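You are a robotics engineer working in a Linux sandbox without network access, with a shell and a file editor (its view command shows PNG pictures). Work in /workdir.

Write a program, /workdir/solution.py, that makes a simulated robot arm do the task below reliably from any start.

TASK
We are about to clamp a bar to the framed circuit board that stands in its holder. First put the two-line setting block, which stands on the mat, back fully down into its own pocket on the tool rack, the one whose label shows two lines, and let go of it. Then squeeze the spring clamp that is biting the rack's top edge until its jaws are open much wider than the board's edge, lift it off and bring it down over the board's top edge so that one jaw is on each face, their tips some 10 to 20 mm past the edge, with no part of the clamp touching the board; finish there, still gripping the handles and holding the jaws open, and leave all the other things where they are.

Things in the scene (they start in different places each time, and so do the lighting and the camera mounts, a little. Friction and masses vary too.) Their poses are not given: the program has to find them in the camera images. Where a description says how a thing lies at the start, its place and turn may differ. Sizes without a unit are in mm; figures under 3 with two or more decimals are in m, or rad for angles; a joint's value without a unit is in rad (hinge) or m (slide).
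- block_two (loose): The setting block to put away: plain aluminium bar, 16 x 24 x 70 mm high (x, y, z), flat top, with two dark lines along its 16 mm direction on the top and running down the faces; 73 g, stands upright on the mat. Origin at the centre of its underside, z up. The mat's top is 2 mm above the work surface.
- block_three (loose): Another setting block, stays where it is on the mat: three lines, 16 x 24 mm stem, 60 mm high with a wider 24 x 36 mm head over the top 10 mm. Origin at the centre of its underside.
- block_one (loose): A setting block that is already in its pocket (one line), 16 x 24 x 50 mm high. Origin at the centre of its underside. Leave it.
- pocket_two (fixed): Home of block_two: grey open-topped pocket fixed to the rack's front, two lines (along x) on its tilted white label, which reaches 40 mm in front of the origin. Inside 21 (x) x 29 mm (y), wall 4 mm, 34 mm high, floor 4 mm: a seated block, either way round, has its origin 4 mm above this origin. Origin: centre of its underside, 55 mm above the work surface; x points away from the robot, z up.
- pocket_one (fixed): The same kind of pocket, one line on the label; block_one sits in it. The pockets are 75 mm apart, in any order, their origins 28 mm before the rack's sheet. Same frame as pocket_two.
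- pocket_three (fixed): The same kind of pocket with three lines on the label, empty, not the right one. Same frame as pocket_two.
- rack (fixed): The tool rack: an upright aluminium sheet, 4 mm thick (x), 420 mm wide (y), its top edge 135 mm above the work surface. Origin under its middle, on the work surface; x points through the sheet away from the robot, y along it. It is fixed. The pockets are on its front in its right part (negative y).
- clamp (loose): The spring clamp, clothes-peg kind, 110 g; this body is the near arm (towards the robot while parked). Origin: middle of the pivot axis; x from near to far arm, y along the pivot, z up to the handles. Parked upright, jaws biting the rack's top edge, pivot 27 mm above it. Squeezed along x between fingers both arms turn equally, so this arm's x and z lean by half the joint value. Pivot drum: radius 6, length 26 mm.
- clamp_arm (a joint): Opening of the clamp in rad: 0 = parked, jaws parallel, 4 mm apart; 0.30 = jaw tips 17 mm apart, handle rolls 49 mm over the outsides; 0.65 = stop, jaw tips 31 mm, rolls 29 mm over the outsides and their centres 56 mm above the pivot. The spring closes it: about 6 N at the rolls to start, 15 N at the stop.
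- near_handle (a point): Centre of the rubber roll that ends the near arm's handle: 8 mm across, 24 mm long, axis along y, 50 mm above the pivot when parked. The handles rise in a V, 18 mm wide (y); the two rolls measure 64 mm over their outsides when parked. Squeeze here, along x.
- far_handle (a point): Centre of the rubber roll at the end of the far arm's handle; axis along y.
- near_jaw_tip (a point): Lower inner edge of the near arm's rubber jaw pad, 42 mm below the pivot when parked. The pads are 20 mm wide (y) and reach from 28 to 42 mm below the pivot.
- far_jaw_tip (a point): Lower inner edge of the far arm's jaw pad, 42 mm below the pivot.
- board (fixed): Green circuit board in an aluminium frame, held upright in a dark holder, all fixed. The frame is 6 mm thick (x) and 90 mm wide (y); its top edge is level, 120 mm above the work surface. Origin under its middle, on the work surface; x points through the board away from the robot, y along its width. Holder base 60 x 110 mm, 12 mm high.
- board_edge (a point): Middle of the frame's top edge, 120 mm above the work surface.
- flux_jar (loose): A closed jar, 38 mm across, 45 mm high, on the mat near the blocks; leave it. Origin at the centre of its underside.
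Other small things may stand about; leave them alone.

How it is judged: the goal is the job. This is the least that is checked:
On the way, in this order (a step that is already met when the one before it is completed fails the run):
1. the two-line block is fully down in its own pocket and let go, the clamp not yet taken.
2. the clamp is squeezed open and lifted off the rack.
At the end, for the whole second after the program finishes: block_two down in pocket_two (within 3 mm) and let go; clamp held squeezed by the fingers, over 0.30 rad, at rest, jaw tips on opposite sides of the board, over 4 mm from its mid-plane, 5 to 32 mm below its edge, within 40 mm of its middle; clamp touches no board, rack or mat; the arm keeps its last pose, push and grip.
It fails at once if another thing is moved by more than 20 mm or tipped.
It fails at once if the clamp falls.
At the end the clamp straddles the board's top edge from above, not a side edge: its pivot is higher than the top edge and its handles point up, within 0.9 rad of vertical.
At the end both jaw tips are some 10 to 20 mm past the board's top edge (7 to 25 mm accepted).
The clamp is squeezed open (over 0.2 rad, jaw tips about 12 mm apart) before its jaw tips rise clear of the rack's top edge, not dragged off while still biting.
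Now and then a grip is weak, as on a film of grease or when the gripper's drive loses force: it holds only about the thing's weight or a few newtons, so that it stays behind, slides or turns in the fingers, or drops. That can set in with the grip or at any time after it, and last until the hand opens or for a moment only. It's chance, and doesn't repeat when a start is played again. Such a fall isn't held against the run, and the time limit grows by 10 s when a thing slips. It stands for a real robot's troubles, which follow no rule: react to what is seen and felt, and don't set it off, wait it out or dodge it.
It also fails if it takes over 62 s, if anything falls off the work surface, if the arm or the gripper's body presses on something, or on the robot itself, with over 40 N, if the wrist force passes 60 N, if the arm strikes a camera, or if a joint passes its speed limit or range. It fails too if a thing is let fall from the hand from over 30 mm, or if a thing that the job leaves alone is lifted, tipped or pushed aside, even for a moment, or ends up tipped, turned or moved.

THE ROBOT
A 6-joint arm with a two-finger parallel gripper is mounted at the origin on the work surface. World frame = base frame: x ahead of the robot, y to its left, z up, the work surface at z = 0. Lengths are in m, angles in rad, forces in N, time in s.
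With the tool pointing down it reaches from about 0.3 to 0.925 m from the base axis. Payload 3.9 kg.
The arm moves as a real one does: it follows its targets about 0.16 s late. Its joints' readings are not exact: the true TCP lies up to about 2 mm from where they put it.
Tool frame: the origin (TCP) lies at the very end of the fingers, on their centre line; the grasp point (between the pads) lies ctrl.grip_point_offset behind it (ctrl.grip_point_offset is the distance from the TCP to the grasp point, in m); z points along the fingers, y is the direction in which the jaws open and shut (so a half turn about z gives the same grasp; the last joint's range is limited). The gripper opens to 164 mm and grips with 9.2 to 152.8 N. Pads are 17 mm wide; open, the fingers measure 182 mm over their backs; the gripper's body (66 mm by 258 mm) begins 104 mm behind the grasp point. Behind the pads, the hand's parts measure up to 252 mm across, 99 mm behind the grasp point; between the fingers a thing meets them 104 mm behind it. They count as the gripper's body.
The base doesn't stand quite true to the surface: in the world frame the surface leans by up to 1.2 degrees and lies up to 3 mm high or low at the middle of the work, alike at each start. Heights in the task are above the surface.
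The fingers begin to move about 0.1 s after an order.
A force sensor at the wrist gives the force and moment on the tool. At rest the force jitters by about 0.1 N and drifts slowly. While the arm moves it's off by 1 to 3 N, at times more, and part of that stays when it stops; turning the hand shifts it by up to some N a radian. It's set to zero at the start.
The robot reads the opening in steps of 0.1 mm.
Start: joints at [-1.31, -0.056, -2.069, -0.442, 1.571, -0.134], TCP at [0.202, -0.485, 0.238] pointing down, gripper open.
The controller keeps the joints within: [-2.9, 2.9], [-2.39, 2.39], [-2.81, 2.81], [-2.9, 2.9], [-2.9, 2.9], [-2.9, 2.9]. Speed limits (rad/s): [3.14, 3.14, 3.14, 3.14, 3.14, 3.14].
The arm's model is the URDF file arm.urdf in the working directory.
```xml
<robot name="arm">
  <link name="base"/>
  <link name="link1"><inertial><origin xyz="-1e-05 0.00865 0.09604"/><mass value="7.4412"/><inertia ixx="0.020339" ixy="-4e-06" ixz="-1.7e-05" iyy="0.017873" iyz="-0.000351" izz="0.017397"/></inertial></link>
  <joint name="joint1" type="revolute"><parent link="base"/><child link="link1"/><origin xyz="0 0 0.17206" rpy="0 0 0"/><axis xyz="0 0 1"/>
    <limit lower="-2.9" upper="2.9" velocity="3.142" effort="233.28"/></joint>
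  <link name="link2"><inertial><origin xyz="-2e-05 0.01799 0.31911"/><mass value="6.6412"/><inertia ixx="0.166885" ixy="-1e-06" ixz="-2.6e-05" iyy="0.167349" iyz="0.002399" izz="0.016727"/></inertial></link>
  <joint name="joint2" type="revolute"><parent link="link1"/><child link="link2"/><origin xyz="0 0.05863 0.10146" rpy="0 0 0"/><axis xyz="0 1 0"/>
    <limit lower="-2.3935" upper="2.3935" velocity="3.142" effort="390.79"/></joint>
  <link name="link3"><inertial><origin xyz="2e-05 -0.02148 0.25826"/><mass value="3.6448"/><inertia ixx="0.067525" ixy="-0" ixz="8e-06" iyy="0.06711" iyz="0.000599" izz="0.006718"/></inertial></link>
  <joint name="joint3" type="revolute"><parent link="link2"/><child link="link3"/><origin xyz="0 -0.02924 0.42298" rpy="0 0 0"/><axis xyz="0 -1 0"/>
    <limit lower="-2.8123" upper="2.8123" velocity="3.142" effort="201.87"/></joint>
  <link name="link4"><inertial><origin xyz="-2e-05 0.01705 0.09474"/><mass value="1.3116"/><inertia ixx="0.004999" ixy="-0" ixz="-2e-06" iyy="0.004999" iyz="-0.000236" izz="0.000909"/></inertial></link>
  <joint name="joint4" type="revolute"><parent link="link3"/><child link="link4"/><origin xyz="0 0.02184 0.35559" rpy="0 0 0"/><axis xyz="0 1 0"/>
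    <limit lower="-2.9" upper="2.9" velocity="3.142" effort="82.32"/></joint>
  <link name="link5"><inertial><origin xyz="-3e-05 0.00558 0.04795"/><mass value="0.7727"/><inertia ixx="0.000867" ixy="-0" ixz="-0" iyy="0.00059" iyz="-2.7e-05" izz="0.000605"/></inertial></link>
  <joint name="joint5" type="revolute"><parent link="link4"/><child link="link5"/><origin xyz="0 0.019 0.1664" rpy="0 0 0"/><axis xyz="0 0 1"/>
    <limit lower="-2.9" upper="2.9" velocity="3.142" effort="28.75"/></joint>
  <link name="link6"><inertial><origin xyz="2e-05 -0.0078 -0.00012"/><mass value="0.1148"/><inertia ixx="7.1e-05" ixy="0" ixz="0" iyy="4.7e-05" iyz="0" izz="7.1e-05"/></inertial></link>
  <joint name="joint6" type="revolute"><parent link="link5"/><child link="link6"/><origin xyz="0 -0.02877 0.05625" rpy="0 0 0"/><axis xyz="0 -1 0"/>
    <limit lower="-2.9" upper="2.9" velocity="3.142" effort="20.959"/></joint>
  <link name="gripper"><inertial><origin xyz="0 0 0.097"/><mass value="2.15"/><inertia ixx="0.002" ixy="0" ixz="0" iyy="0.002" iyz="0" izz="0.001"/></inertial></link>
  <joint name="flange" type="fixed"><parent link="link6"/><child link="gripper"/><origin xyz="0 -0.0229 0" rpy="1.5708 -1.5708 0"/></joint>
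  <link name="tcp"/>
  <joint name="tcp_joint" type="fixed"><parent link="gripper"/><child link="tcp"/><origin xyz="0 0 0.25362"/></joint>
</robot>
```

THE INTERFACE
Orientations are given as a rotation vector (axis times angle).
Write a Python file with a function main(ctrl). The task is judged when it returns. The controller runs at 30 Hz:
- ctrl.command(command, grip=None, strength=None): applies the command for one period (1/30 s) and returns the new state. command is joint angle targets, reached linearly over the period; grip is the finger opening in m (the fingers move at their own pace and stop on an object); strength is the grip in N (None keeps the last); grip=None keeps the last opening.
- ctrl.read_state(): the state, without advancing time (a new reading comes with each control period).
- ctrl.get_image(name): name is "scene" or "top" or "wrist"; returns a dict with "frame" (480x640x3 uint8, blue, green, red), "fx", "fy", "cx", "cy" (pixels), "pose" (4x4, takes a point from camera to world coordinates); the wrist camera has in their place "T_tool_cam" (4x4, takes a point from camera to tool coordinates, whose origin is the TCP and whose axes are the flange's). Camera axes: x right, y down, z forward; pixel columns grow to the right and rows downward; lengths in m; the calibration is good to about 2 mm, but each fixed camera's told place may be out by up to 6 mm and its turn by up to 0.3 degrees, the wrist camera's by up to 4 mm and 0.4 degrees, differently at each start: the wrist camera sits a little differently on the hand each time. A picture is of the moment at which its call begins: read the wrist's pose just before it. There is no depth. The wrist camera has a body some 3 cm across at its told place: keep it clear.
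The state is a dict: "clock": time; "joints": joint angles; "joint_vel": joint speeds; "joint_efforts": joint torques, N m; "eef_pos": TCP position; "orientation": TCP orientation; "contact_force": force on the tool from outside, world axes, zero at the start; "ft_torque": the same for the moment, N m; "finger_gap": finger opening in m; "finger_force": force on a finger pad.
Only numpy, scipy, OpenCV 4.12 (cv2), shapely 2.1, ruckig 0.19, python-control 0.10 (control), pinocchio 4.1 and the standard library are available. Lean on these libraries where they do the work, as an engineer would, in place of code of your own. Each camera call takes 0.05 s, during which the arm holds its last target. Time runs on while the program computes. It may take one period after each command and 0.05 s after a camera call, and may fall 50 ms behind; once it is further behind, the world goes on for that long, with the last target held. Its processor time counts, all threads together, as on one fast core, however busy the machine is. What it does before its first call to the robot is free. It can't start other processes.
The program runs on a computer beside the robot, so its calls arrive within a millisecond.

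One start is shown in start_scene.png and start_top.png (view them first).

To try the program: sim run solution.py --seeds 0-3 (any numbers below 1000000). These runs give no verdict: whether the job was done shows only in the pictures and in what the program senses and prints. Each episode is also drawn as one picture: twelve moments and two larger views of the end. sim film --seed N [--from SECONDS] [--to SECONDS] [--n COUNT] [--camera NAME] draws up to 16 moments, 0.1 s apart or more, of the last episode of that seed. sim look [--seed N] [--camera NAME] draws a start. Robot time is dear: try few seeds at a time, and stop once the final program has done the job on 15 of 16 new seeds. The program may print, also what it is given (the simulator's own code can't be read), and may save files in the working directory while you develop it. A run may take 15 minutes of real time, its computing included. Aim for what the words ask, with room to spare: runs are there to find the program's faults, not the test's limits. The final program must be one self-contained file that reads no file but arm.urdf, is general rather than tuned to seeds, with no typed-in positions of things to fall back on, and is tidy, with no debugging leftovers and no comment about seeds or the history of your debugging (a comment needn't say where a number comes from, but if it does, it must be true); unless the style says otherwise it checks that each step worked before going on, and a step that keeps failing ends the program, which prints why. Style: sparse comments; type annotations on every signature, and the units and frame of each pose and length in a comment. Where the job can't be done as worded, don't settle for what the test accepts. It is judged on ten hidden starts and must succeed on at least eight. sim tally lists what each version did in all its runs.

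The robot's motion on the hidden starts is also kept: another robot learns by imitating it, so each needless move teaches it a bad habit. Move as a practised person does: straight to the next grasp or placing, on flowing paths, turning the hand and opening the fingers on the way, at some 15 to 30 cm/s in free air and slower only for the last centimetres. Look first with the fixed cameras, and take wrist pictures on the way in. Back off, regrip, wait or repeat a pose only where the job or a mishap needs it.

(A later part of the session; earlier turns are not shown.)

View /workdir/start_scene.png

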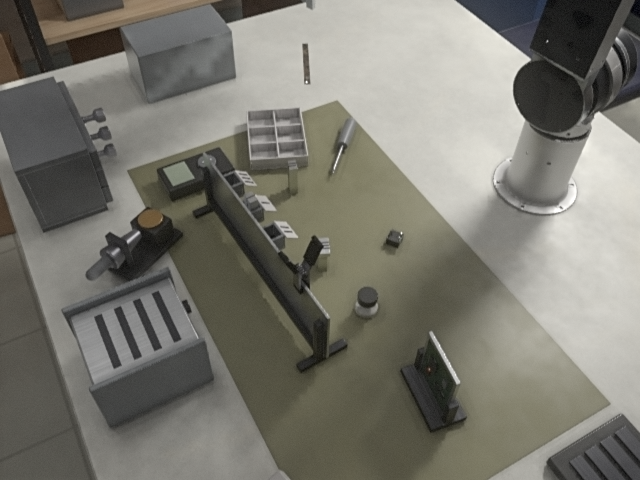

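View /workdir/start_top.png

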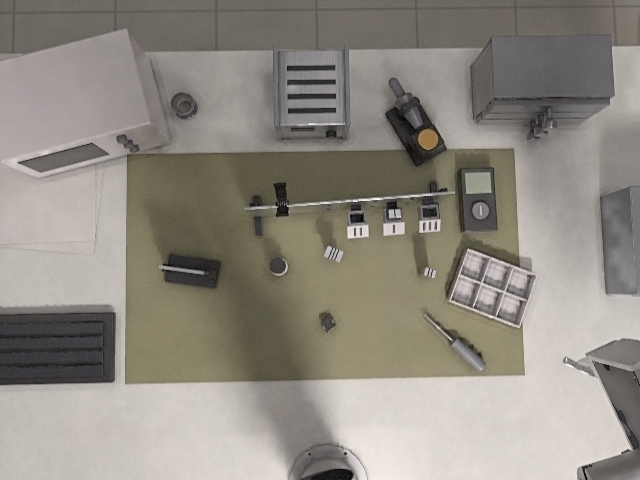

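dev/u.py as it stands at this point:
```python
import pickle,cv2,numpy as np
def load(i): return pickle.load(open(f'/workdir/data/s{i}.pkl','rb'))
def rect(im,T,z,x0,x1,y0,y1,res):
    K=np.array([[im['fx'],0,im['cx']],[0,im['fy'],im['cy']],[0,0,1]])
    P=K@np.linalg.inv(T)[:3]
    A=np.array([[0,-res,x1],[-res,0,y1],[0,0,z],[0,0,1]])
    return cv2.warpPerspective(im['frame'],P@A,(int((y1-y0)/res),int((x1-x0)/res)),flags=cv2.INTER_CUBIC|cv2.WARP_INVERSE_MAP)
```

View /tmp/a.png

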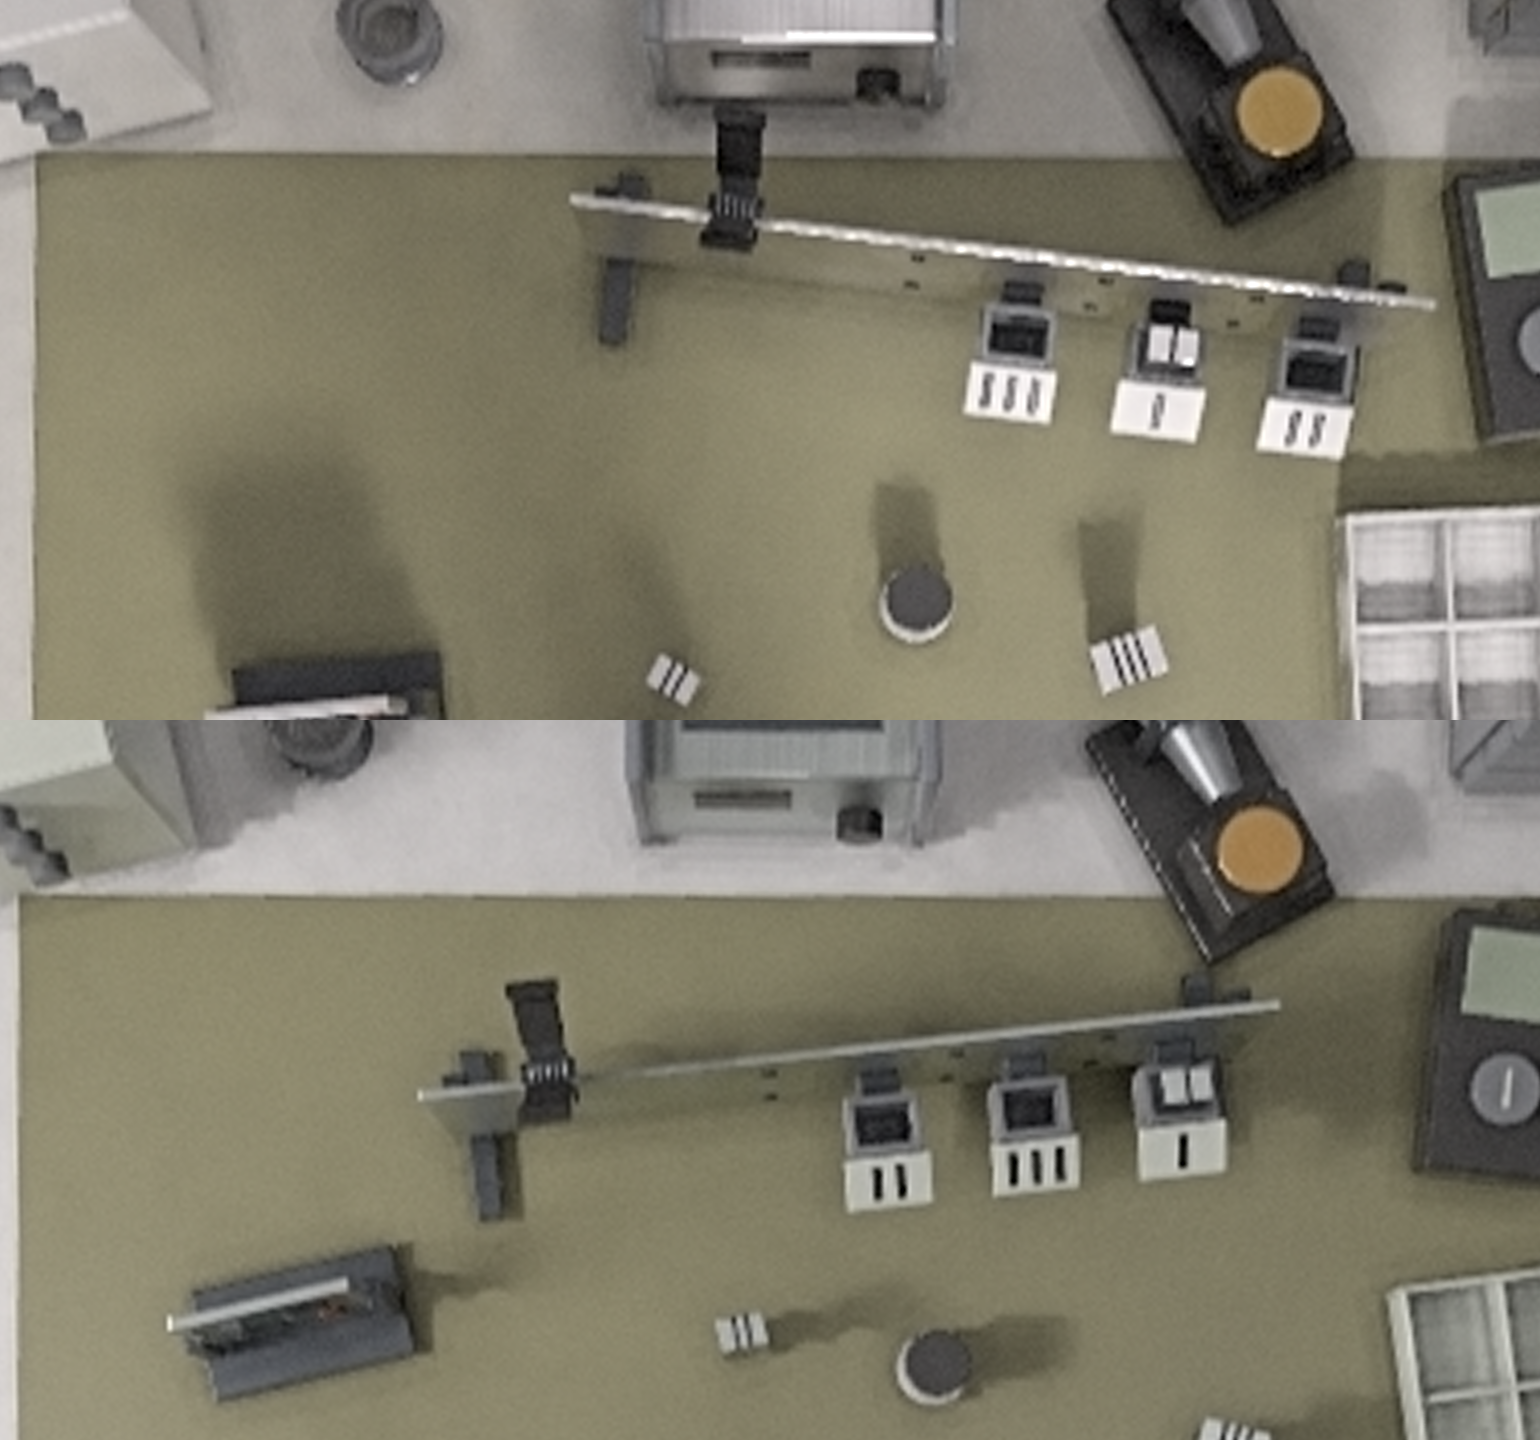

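```bash
cd /workdir; cat > dev/explore.py <<'E'
import pickle, numpy as np, pinocchio as pin
model=pin.buildModelFromUrdf('arm.urdf'); data=model.createData(); F=model.getFrameId('tcp')
def fk(q):
    pin.framesForwardKinematics(model,data,q); return data.oMf[F].homogeneous.copy()
def ik(T,q):
    q=q.copy()
    for _ in range(8):
        e=pin.log6(pin.SE3(fk(q)).inverse()*pin.SE3(T)).vector
        if np.abs(e).max()<1e-6: break
        q+=np.linalg.solve(pin.computeFrameJacobian(model,data,q,F),e)
    return q
def pose(v):
    T=np.eye(4); c,s=np.cos(v[3]),np.sin(v[3])
    T[:3,:3]=[[c,s,0],[s,-c,0],[0,0,-1]]; T[:3,3]=v[:3]; return T
def main(ctrl):
    s=ctrl.read_state(); q=s['joints'].copy(); T=fk(q)
    cur=np.r_[T[:3,3],np.arctan2(T[1,0],T[0,0])]
    log=[];ims=[]
    def snap(tag,names=('wrist',)):
        for n in names:
            s=ctrl.read_state(); im=ctrl.get_image(n); ims.append((tag,n,s,im))
    def go(v,dur,grip=None,tag='',every=0,hold=15):
        nonlocal cur,q
        v=np.array(v,float); v[3]-=np.pi/2; n=int(dur*30)
        for i in range(1,n+1+hold):
            u=min(1,i/n); w=u**3*(10-15*u+6*u*u)
            p=cur+(v-cur)*w; q=ik(pose(p),q); s=ctrl.command(q,grip=grip); log.append((p,q.copy(),s))
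            if every and i%every==0: snap(tag+'_m')
        cur=v; snap(tag)
    snap('start')
    go([.475,.0495,.19,0.1],3.2,0.05,'b0',12)
    go([.475,.0495,.10,0.1],.8,0.05,'b1',10); snap('b1',('scene',))
    go([.475,.0495,.19,0.1],.8,0.016,'b2')
    go([.579,-.021,.175,0.104],1,0.016,'p0');snap('p0',('scene',))
    go([.579,-.021,.25,0.104],.7,0.085,'p1')
    go([.590,.138,.27,0.104],1,0.085,'c0',10)
    go([.590,.138,.23,0.104],.5,0.085,'c1');snap('c1',('scene','top'))
    go([.486,.283,.25,0.23],1.2,0.03,'d0',10)
    go([.486,.283,.19,0.23],.6,0.0,'d1');snap('d1',('scene',))
    pickle.dump((log,ims),open('data/ex1.pkl','wb'))
E
sim run dev/explore.py --seeds 1; python3 - <<'E'
import pickle,cv2,numpy as np
log,ims=pickle.load(open('/workdir/data/ex1.pkl','rb'))
W=[]
for k,(t,n,s,im) in enumerate(ims):
    print(k,t,n,round(s['clock'],3),s['eef_pos'].round(4),s['finger_gap'])
    if n=='wrist':
        f=im['frame'][:310].copy(); cv2.putText(f,f'{k} {t}',(5,20),0,.6,(0,0,255),2); W.append(f)
W=W[4:]
while len(W)%3: W.append(W[0]*0)
R=[np.hstack(W[i:i+3]) for i in range(0,len(W),3)]
cv2.imwrite('/tmp/a.png',np.vstack(R[:5])); cv2.imwrite('/tmp/b.png',np.vstack(R[5:]))
S=[im['frame'] for t,n,s,im in ims if n=='scene']
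cv2.imwrite('/tmp/c.png',np.vstack([np.hstack(S[:2]),np.hstack(S[2:4])]))
E
```

View /tmp/a.png

View /tmp/b.png

View /tmp/c.png

```text
seed 1: ran (17.4 s)
  peaks (forces smoothed over 0.04 s; joint_speed as a share of its limit): {'wrist_N': 3.09, 'joint_speed': 0.32}
seed 1 drawn, picture: /workdir/pics/film_15_1.png
1 run
0 start wrist 0.0 [ 0.2019 -0.4845  0.2383] 0.164132
1 b0_m wrist 0.45 [ 0.2032 -0.4821  0.2387] 0.1258
2 b0_m wrist 0.9 [ 0.2193 -0.4507  0.2354] 0.058755999999999996
3 b0_m wrist 1.35 [ 0.2587 -0.3753  0.229 ] 0.050024
4 b0_m wrist 1.8 [ 0.3165 -0.2634  0.2188] 0.050024
5 b0_m wrist 2.25 [ 0.379  -0.1405  0.2079] 0.050024
6 b0_m wrist 2.7 [ 0.4307 -0.0356  0.1974] 0.050024
7 b0_m wrist 3.15 [0.4629 0.0285 0.1915] 0.050024
8 b0_m wrist 3.6 [0.4743 0.0485 0.19  ] 0.050024
9 b0_m wrist 4.05 [0.475  0.0495 0.19  ] 0.050024
10 b0 wrist 4.2 [0.475  0.0495 0.19  ] 0.050024
11 b1_m wrist 4.583 [0.4763 0.0495 0.1808] 0.050024
12 b1_m wrist 4.967 [0.476  0.0495 0.1227] 0.050024
13 b1_m wrist 5.35 [0.4754 0.0495 0.1007] 0.050024
14 b1 wrist 5.7 [0.4751 0.0495 0.1001] 0.050024
15 b1 scene 5.75 [0.4751 0.0495 0.1001] 0.050024
16 b2 wrist 7.1 [0.4748 0.0495 0.1897] 0.015983999999999998
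17 p0 wrist 8.65 [ 0.579  -0.0209  0.1751] 0.015983999999999998
18 p0 scene 8.7 [ 0.579  -0.021   0.1751] 0.015983999999999998
19 p1 wrist 9.95 [ 0.5789 -0.021   0.2498] 0.084952
20 c0_m wrist 10.333 [ 0.5797 -0.0113  0.2512] 0.084952
21 c0_m wrist 10.717 [0.5855 0.0647 0.2617] 0.084952
22 c0_m wrist 11.1 [0.5896 0.1317 0.2697] 0.084952
23 c0_m wrist 11.483 [0.59   0.1378 0.27  ] 0.084952
24 c0 wrist 11.7 [0.59   0.1379 0.27  ] 0.084952
25 c1 wrist 12.75 [0.5901 0.138  0.2302] 0.084952
26 c1 scene 12.8 [0.5901 0.138  0.2302] 0.084952
27 c1 top 12.85 [0.59   0.138  0.2301] 0.084952
28 d0_m wrist 13.233 [0.5861 0.1437 0.2302] 0.056684
29 d0_m wrist 13.617 [0.5504 0.1939 0.2377] 0.030043999999999998
30 d0_m wrist 14.0 [0.5026 0.2605 0.247 ] 0.030043999999999998
31 d0_m wrist 14.383 [0.4865 0.2823 0.2499] 0.030043999999999998
32 d0_m wrist 14.767 [0.4861 0.2829 0.25  ] 0.030043999999999998
33 d0 wrist 14.85 [0.4861 0.2829 0.25  ] 0.030043999999999998
34 d1 wrist 16.0 [0.4861 0.283  0.1902] 0.00044399999999999995
35 d1 scene 16.05 [0.486  0.283  0.1902] 0.00044399999999999995
```

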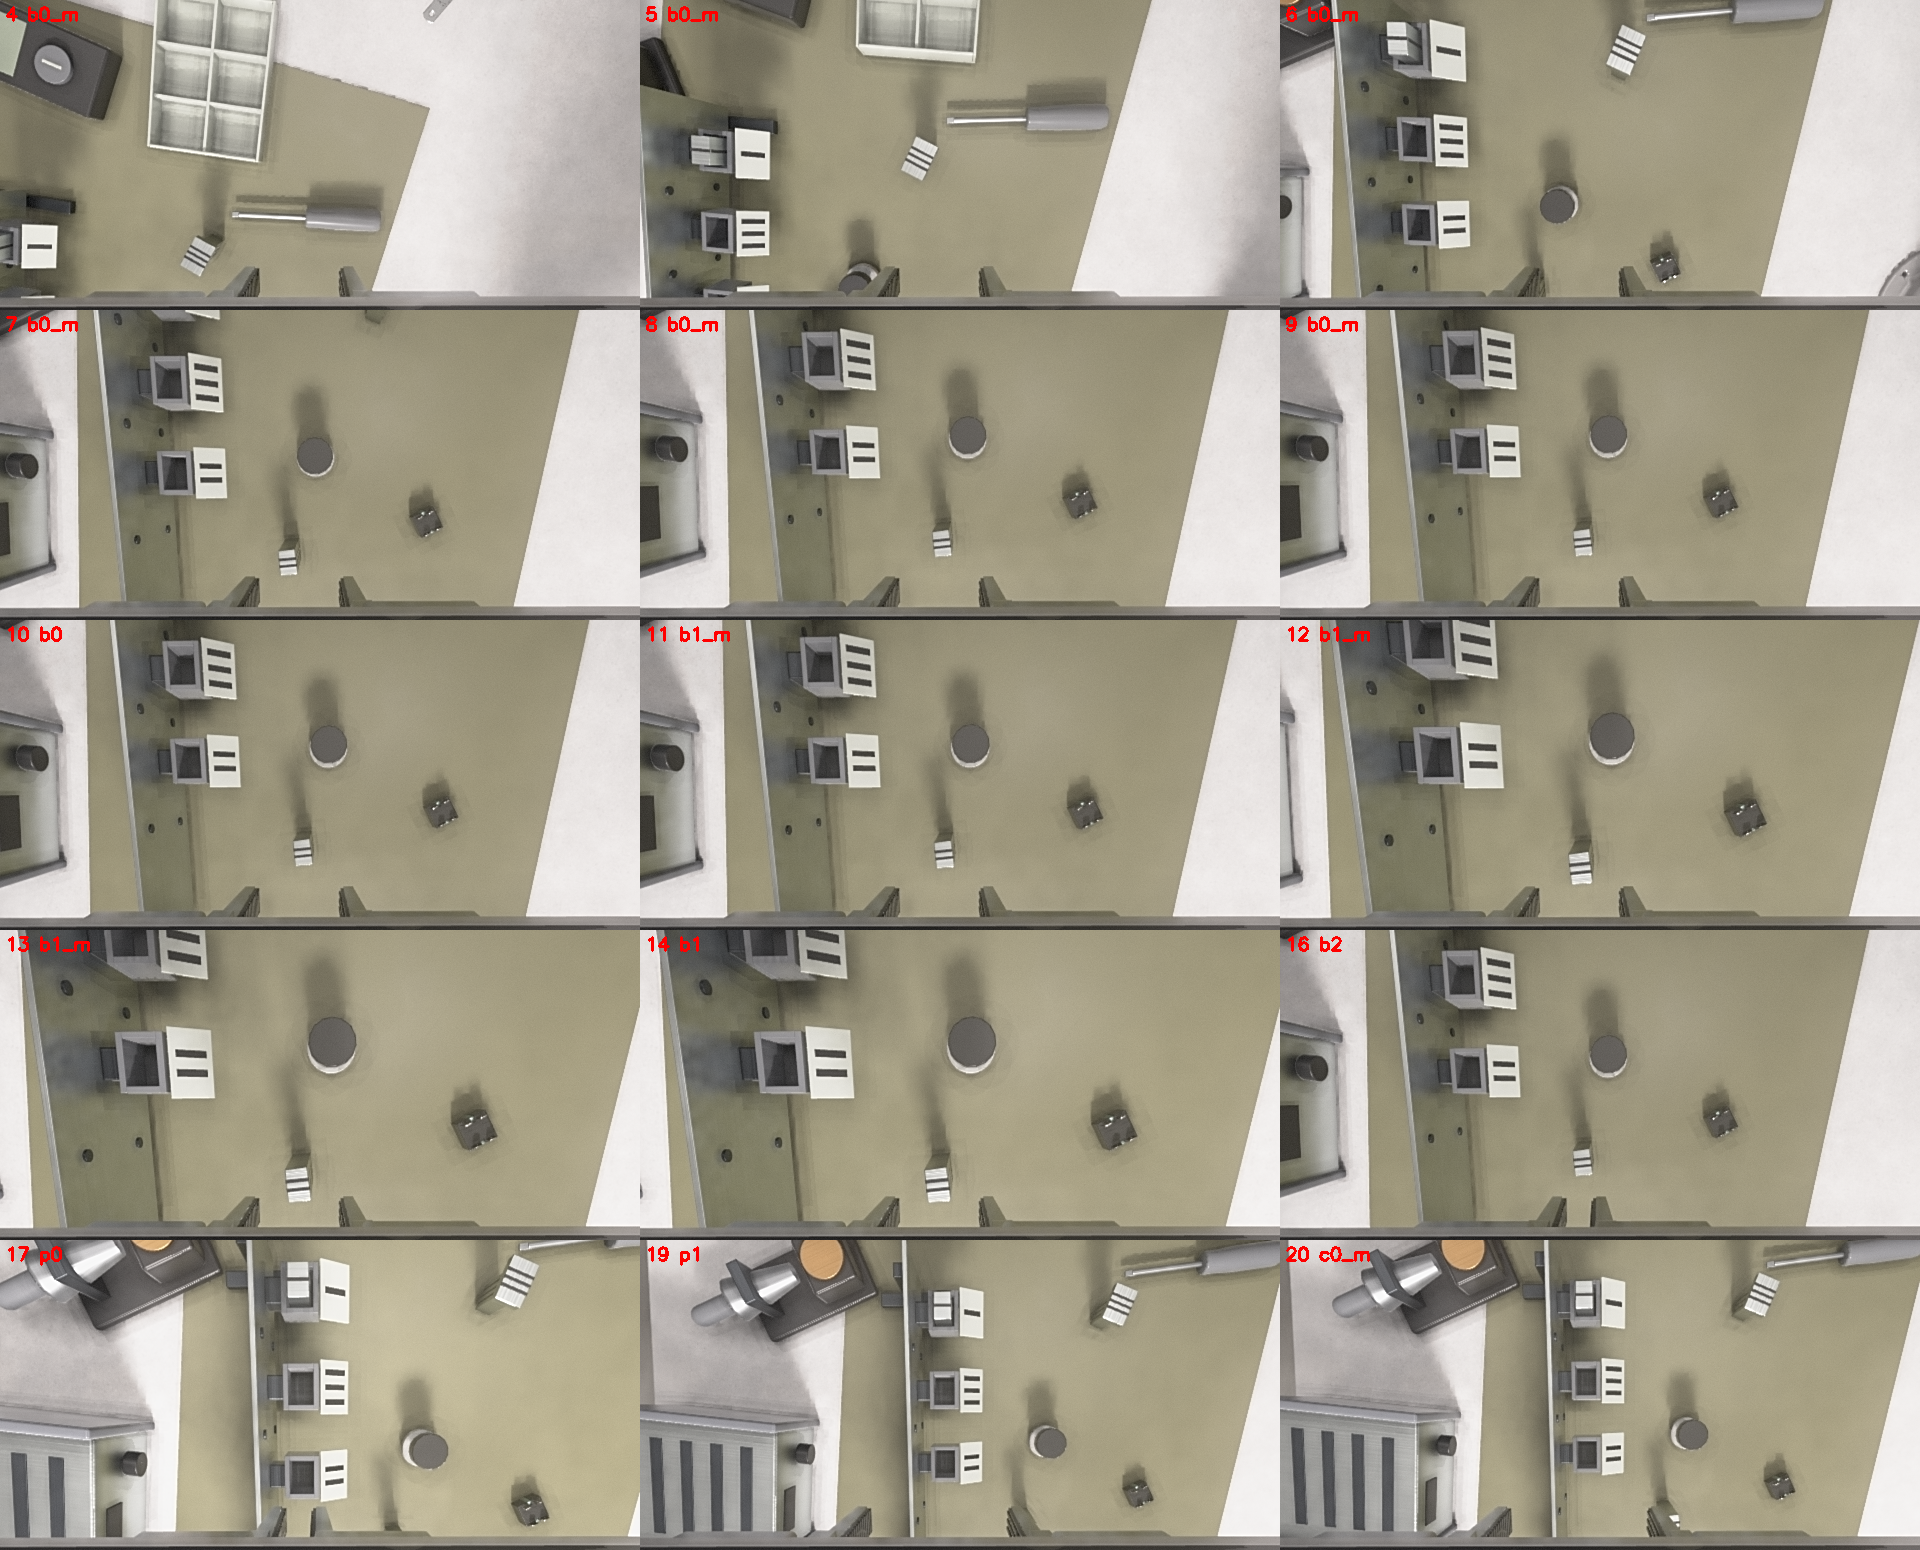

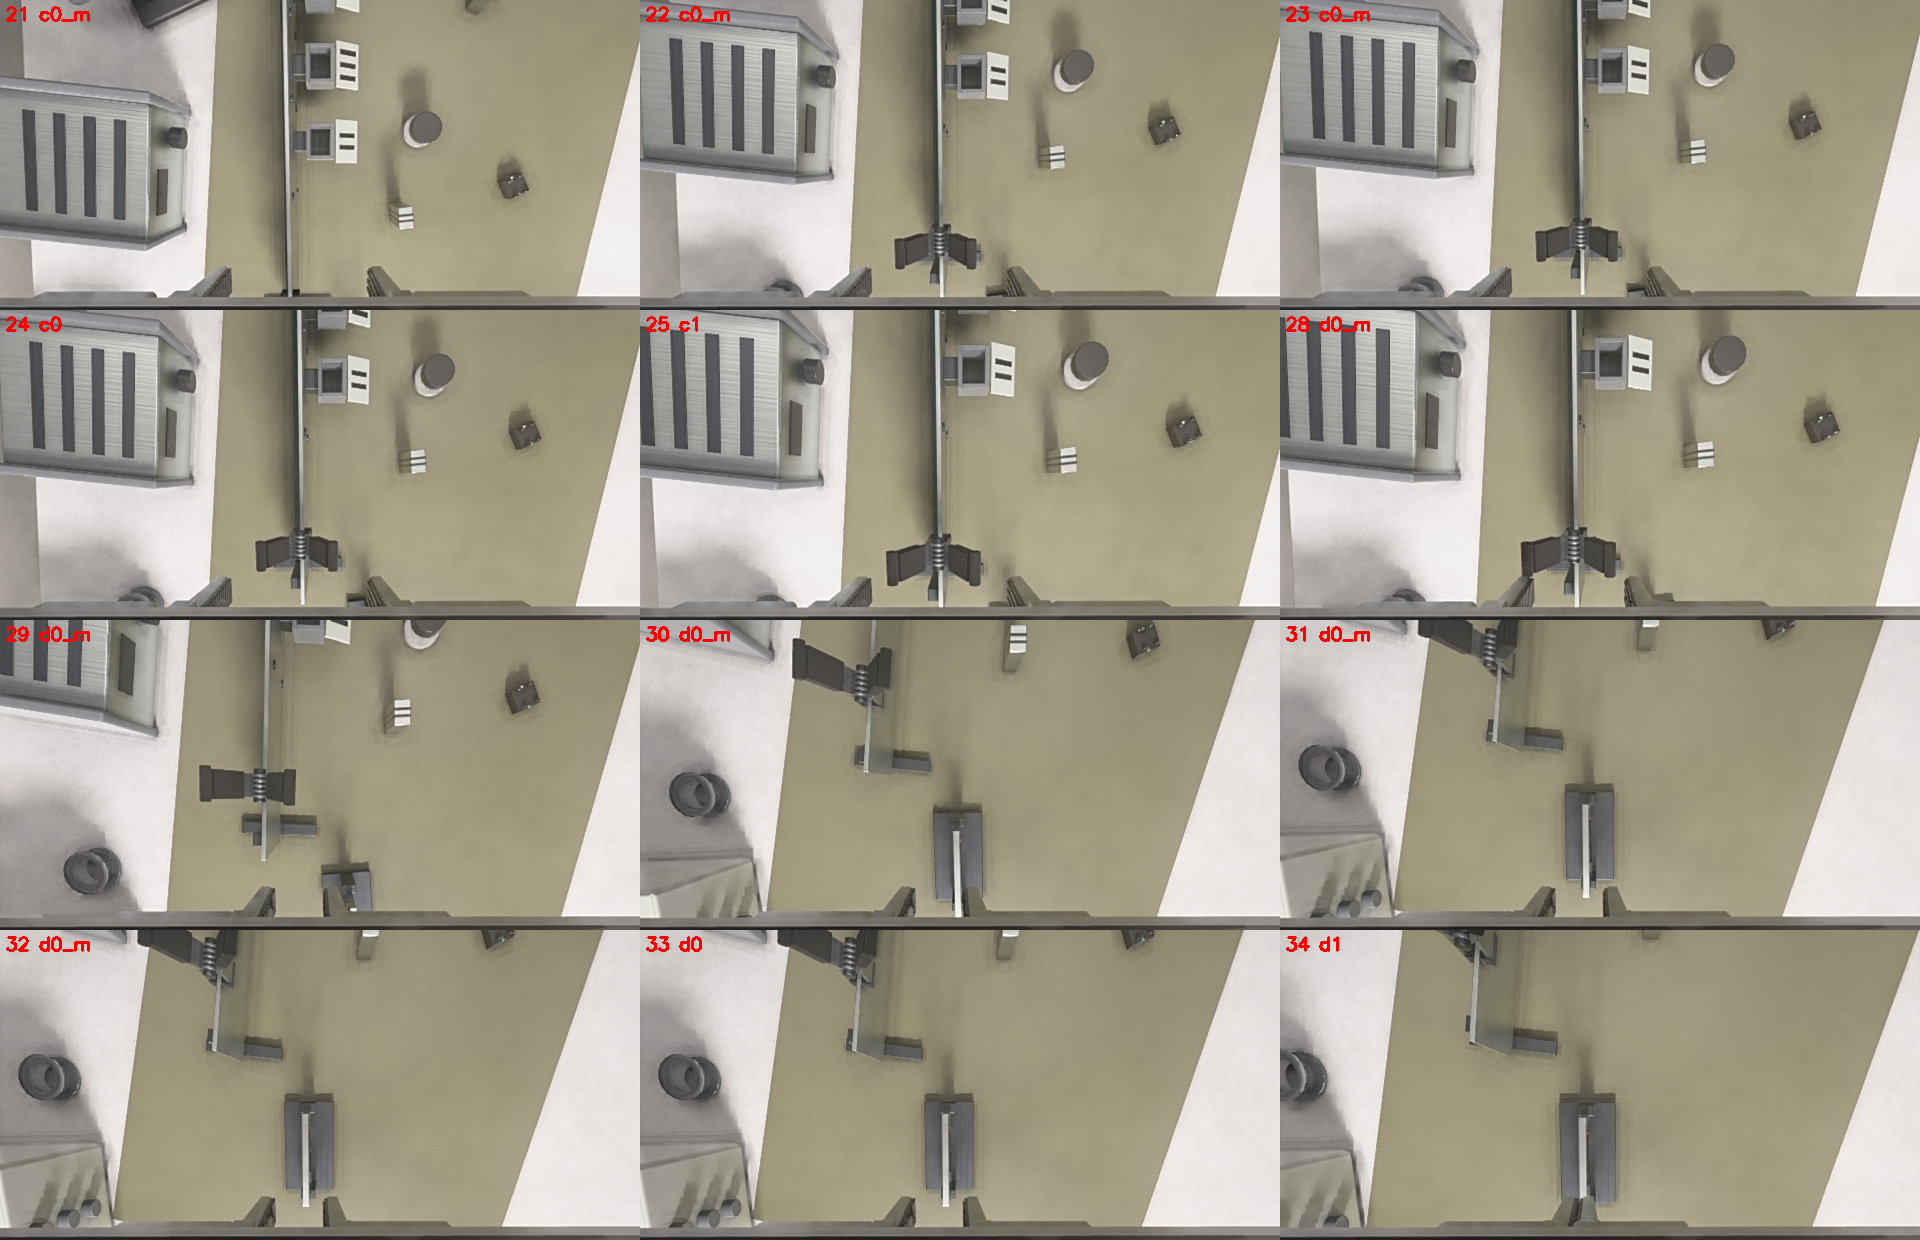

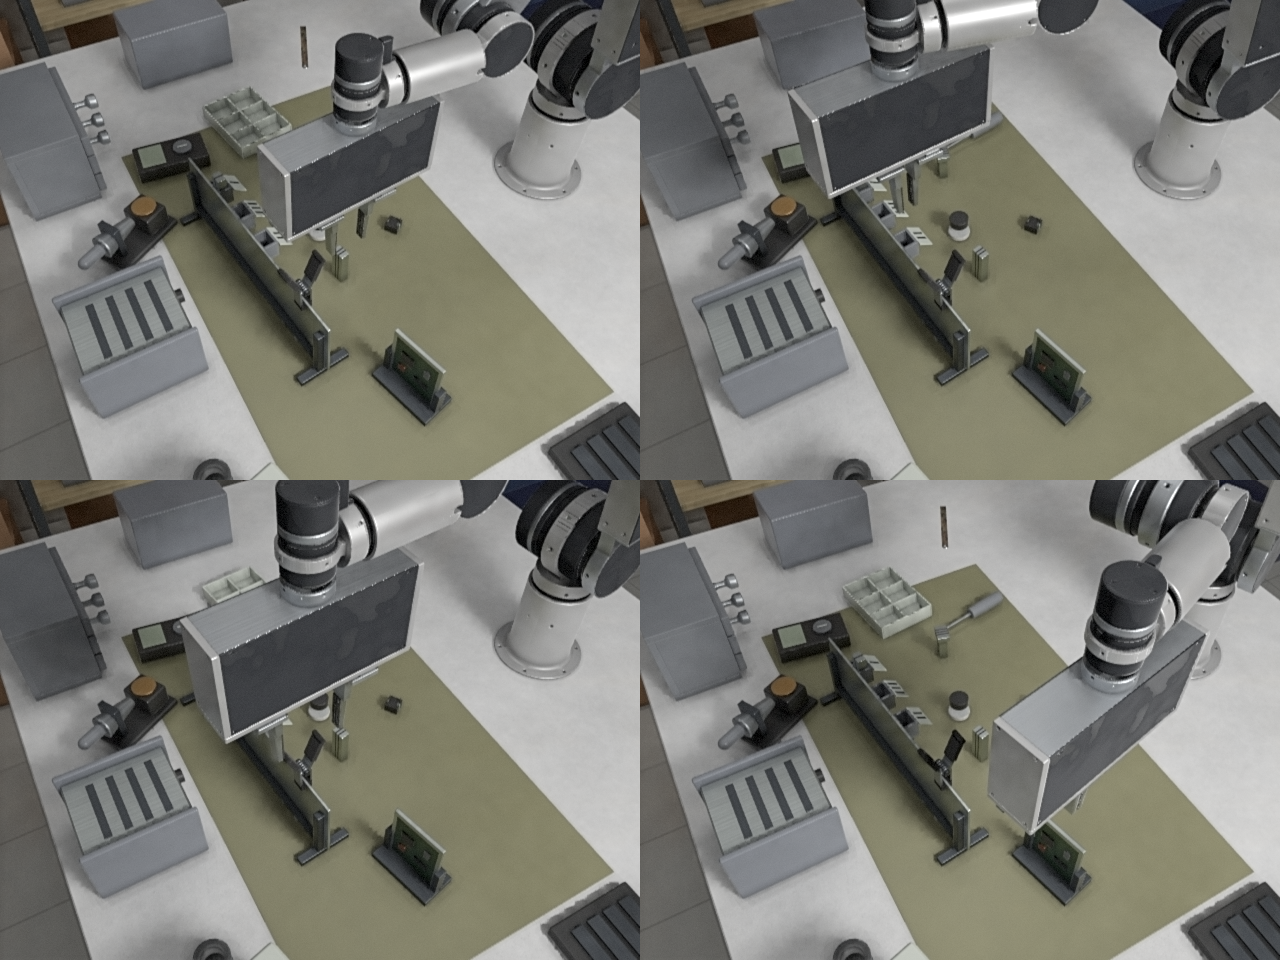

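```bash
cd /workdir; python3 - <<'E'
import pickle,cv2,numpy as np,sys
sys.path.insert(0,'dev'); from u import *
log,ims=pickle.load(open('/workdir/data/ex1.pkl','rb'))
def z(f,x,y,w=100,h=70,k=6): return cv2.resize(f[y:y+h,x:x+w],None,fx=k,fy=k,interpolation=cv2.INTER_CUBIC)
F=lambda k:ims[k][3]['frame']
o=[[z(F(0),100,240),z(F(0),420,240),z(F(16),255,240)],
[z(F(14),250,230),z(F(14),100,90,120,84,5),z(F(17),260,200)],
[z(F(25),240,215,120,84,5),z(F(33),250,200,120,84,5),z(F(34),255,240)],
[z(load(2)['wrist']['frame'],100,240),z(load(2)['wrist']['frame'],420,240),z(load(6)['wrist']['frame'],420,240)]]
cv2.imwrite('/tmp/a.png',np.vstack([np.hstack(r) for r in o]))
cv2.imwrite('/tmp/b.png',np.vstack([np.hstack([z(load(3*r+c)['wrist']['frame'],100,250,400,56,1.5) for c in range(3)]) for r in range(4)]))
import matplotlib; matplotlib.use('Agg'); import matplotlib.pyplot as p
t=np.array([s['clock'] for _,_,s in log]); P=np.array([a for a,_,_ in log]); E=np.array([s['eef_pos'] for *_,s in log]); Fo=np.array([s['contact_force'] for *_,s in log])
f,a=p.subplots(3,1,figsize=(16,10)); a[0].plot(t,P[:,:3],'--');a[0].plot(t,E); a[1].plot(t,Fo); a[2].plot(t,(E-np.c_[[np.interp(t-.16,t,P[:,i]) for i in range(3)]].T)*1e3); a[2].grid(); p.savefig('/tmp/c.png')
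E
```

View /tmp/a.png

View /tmp/b.png

View /tmp/c.png

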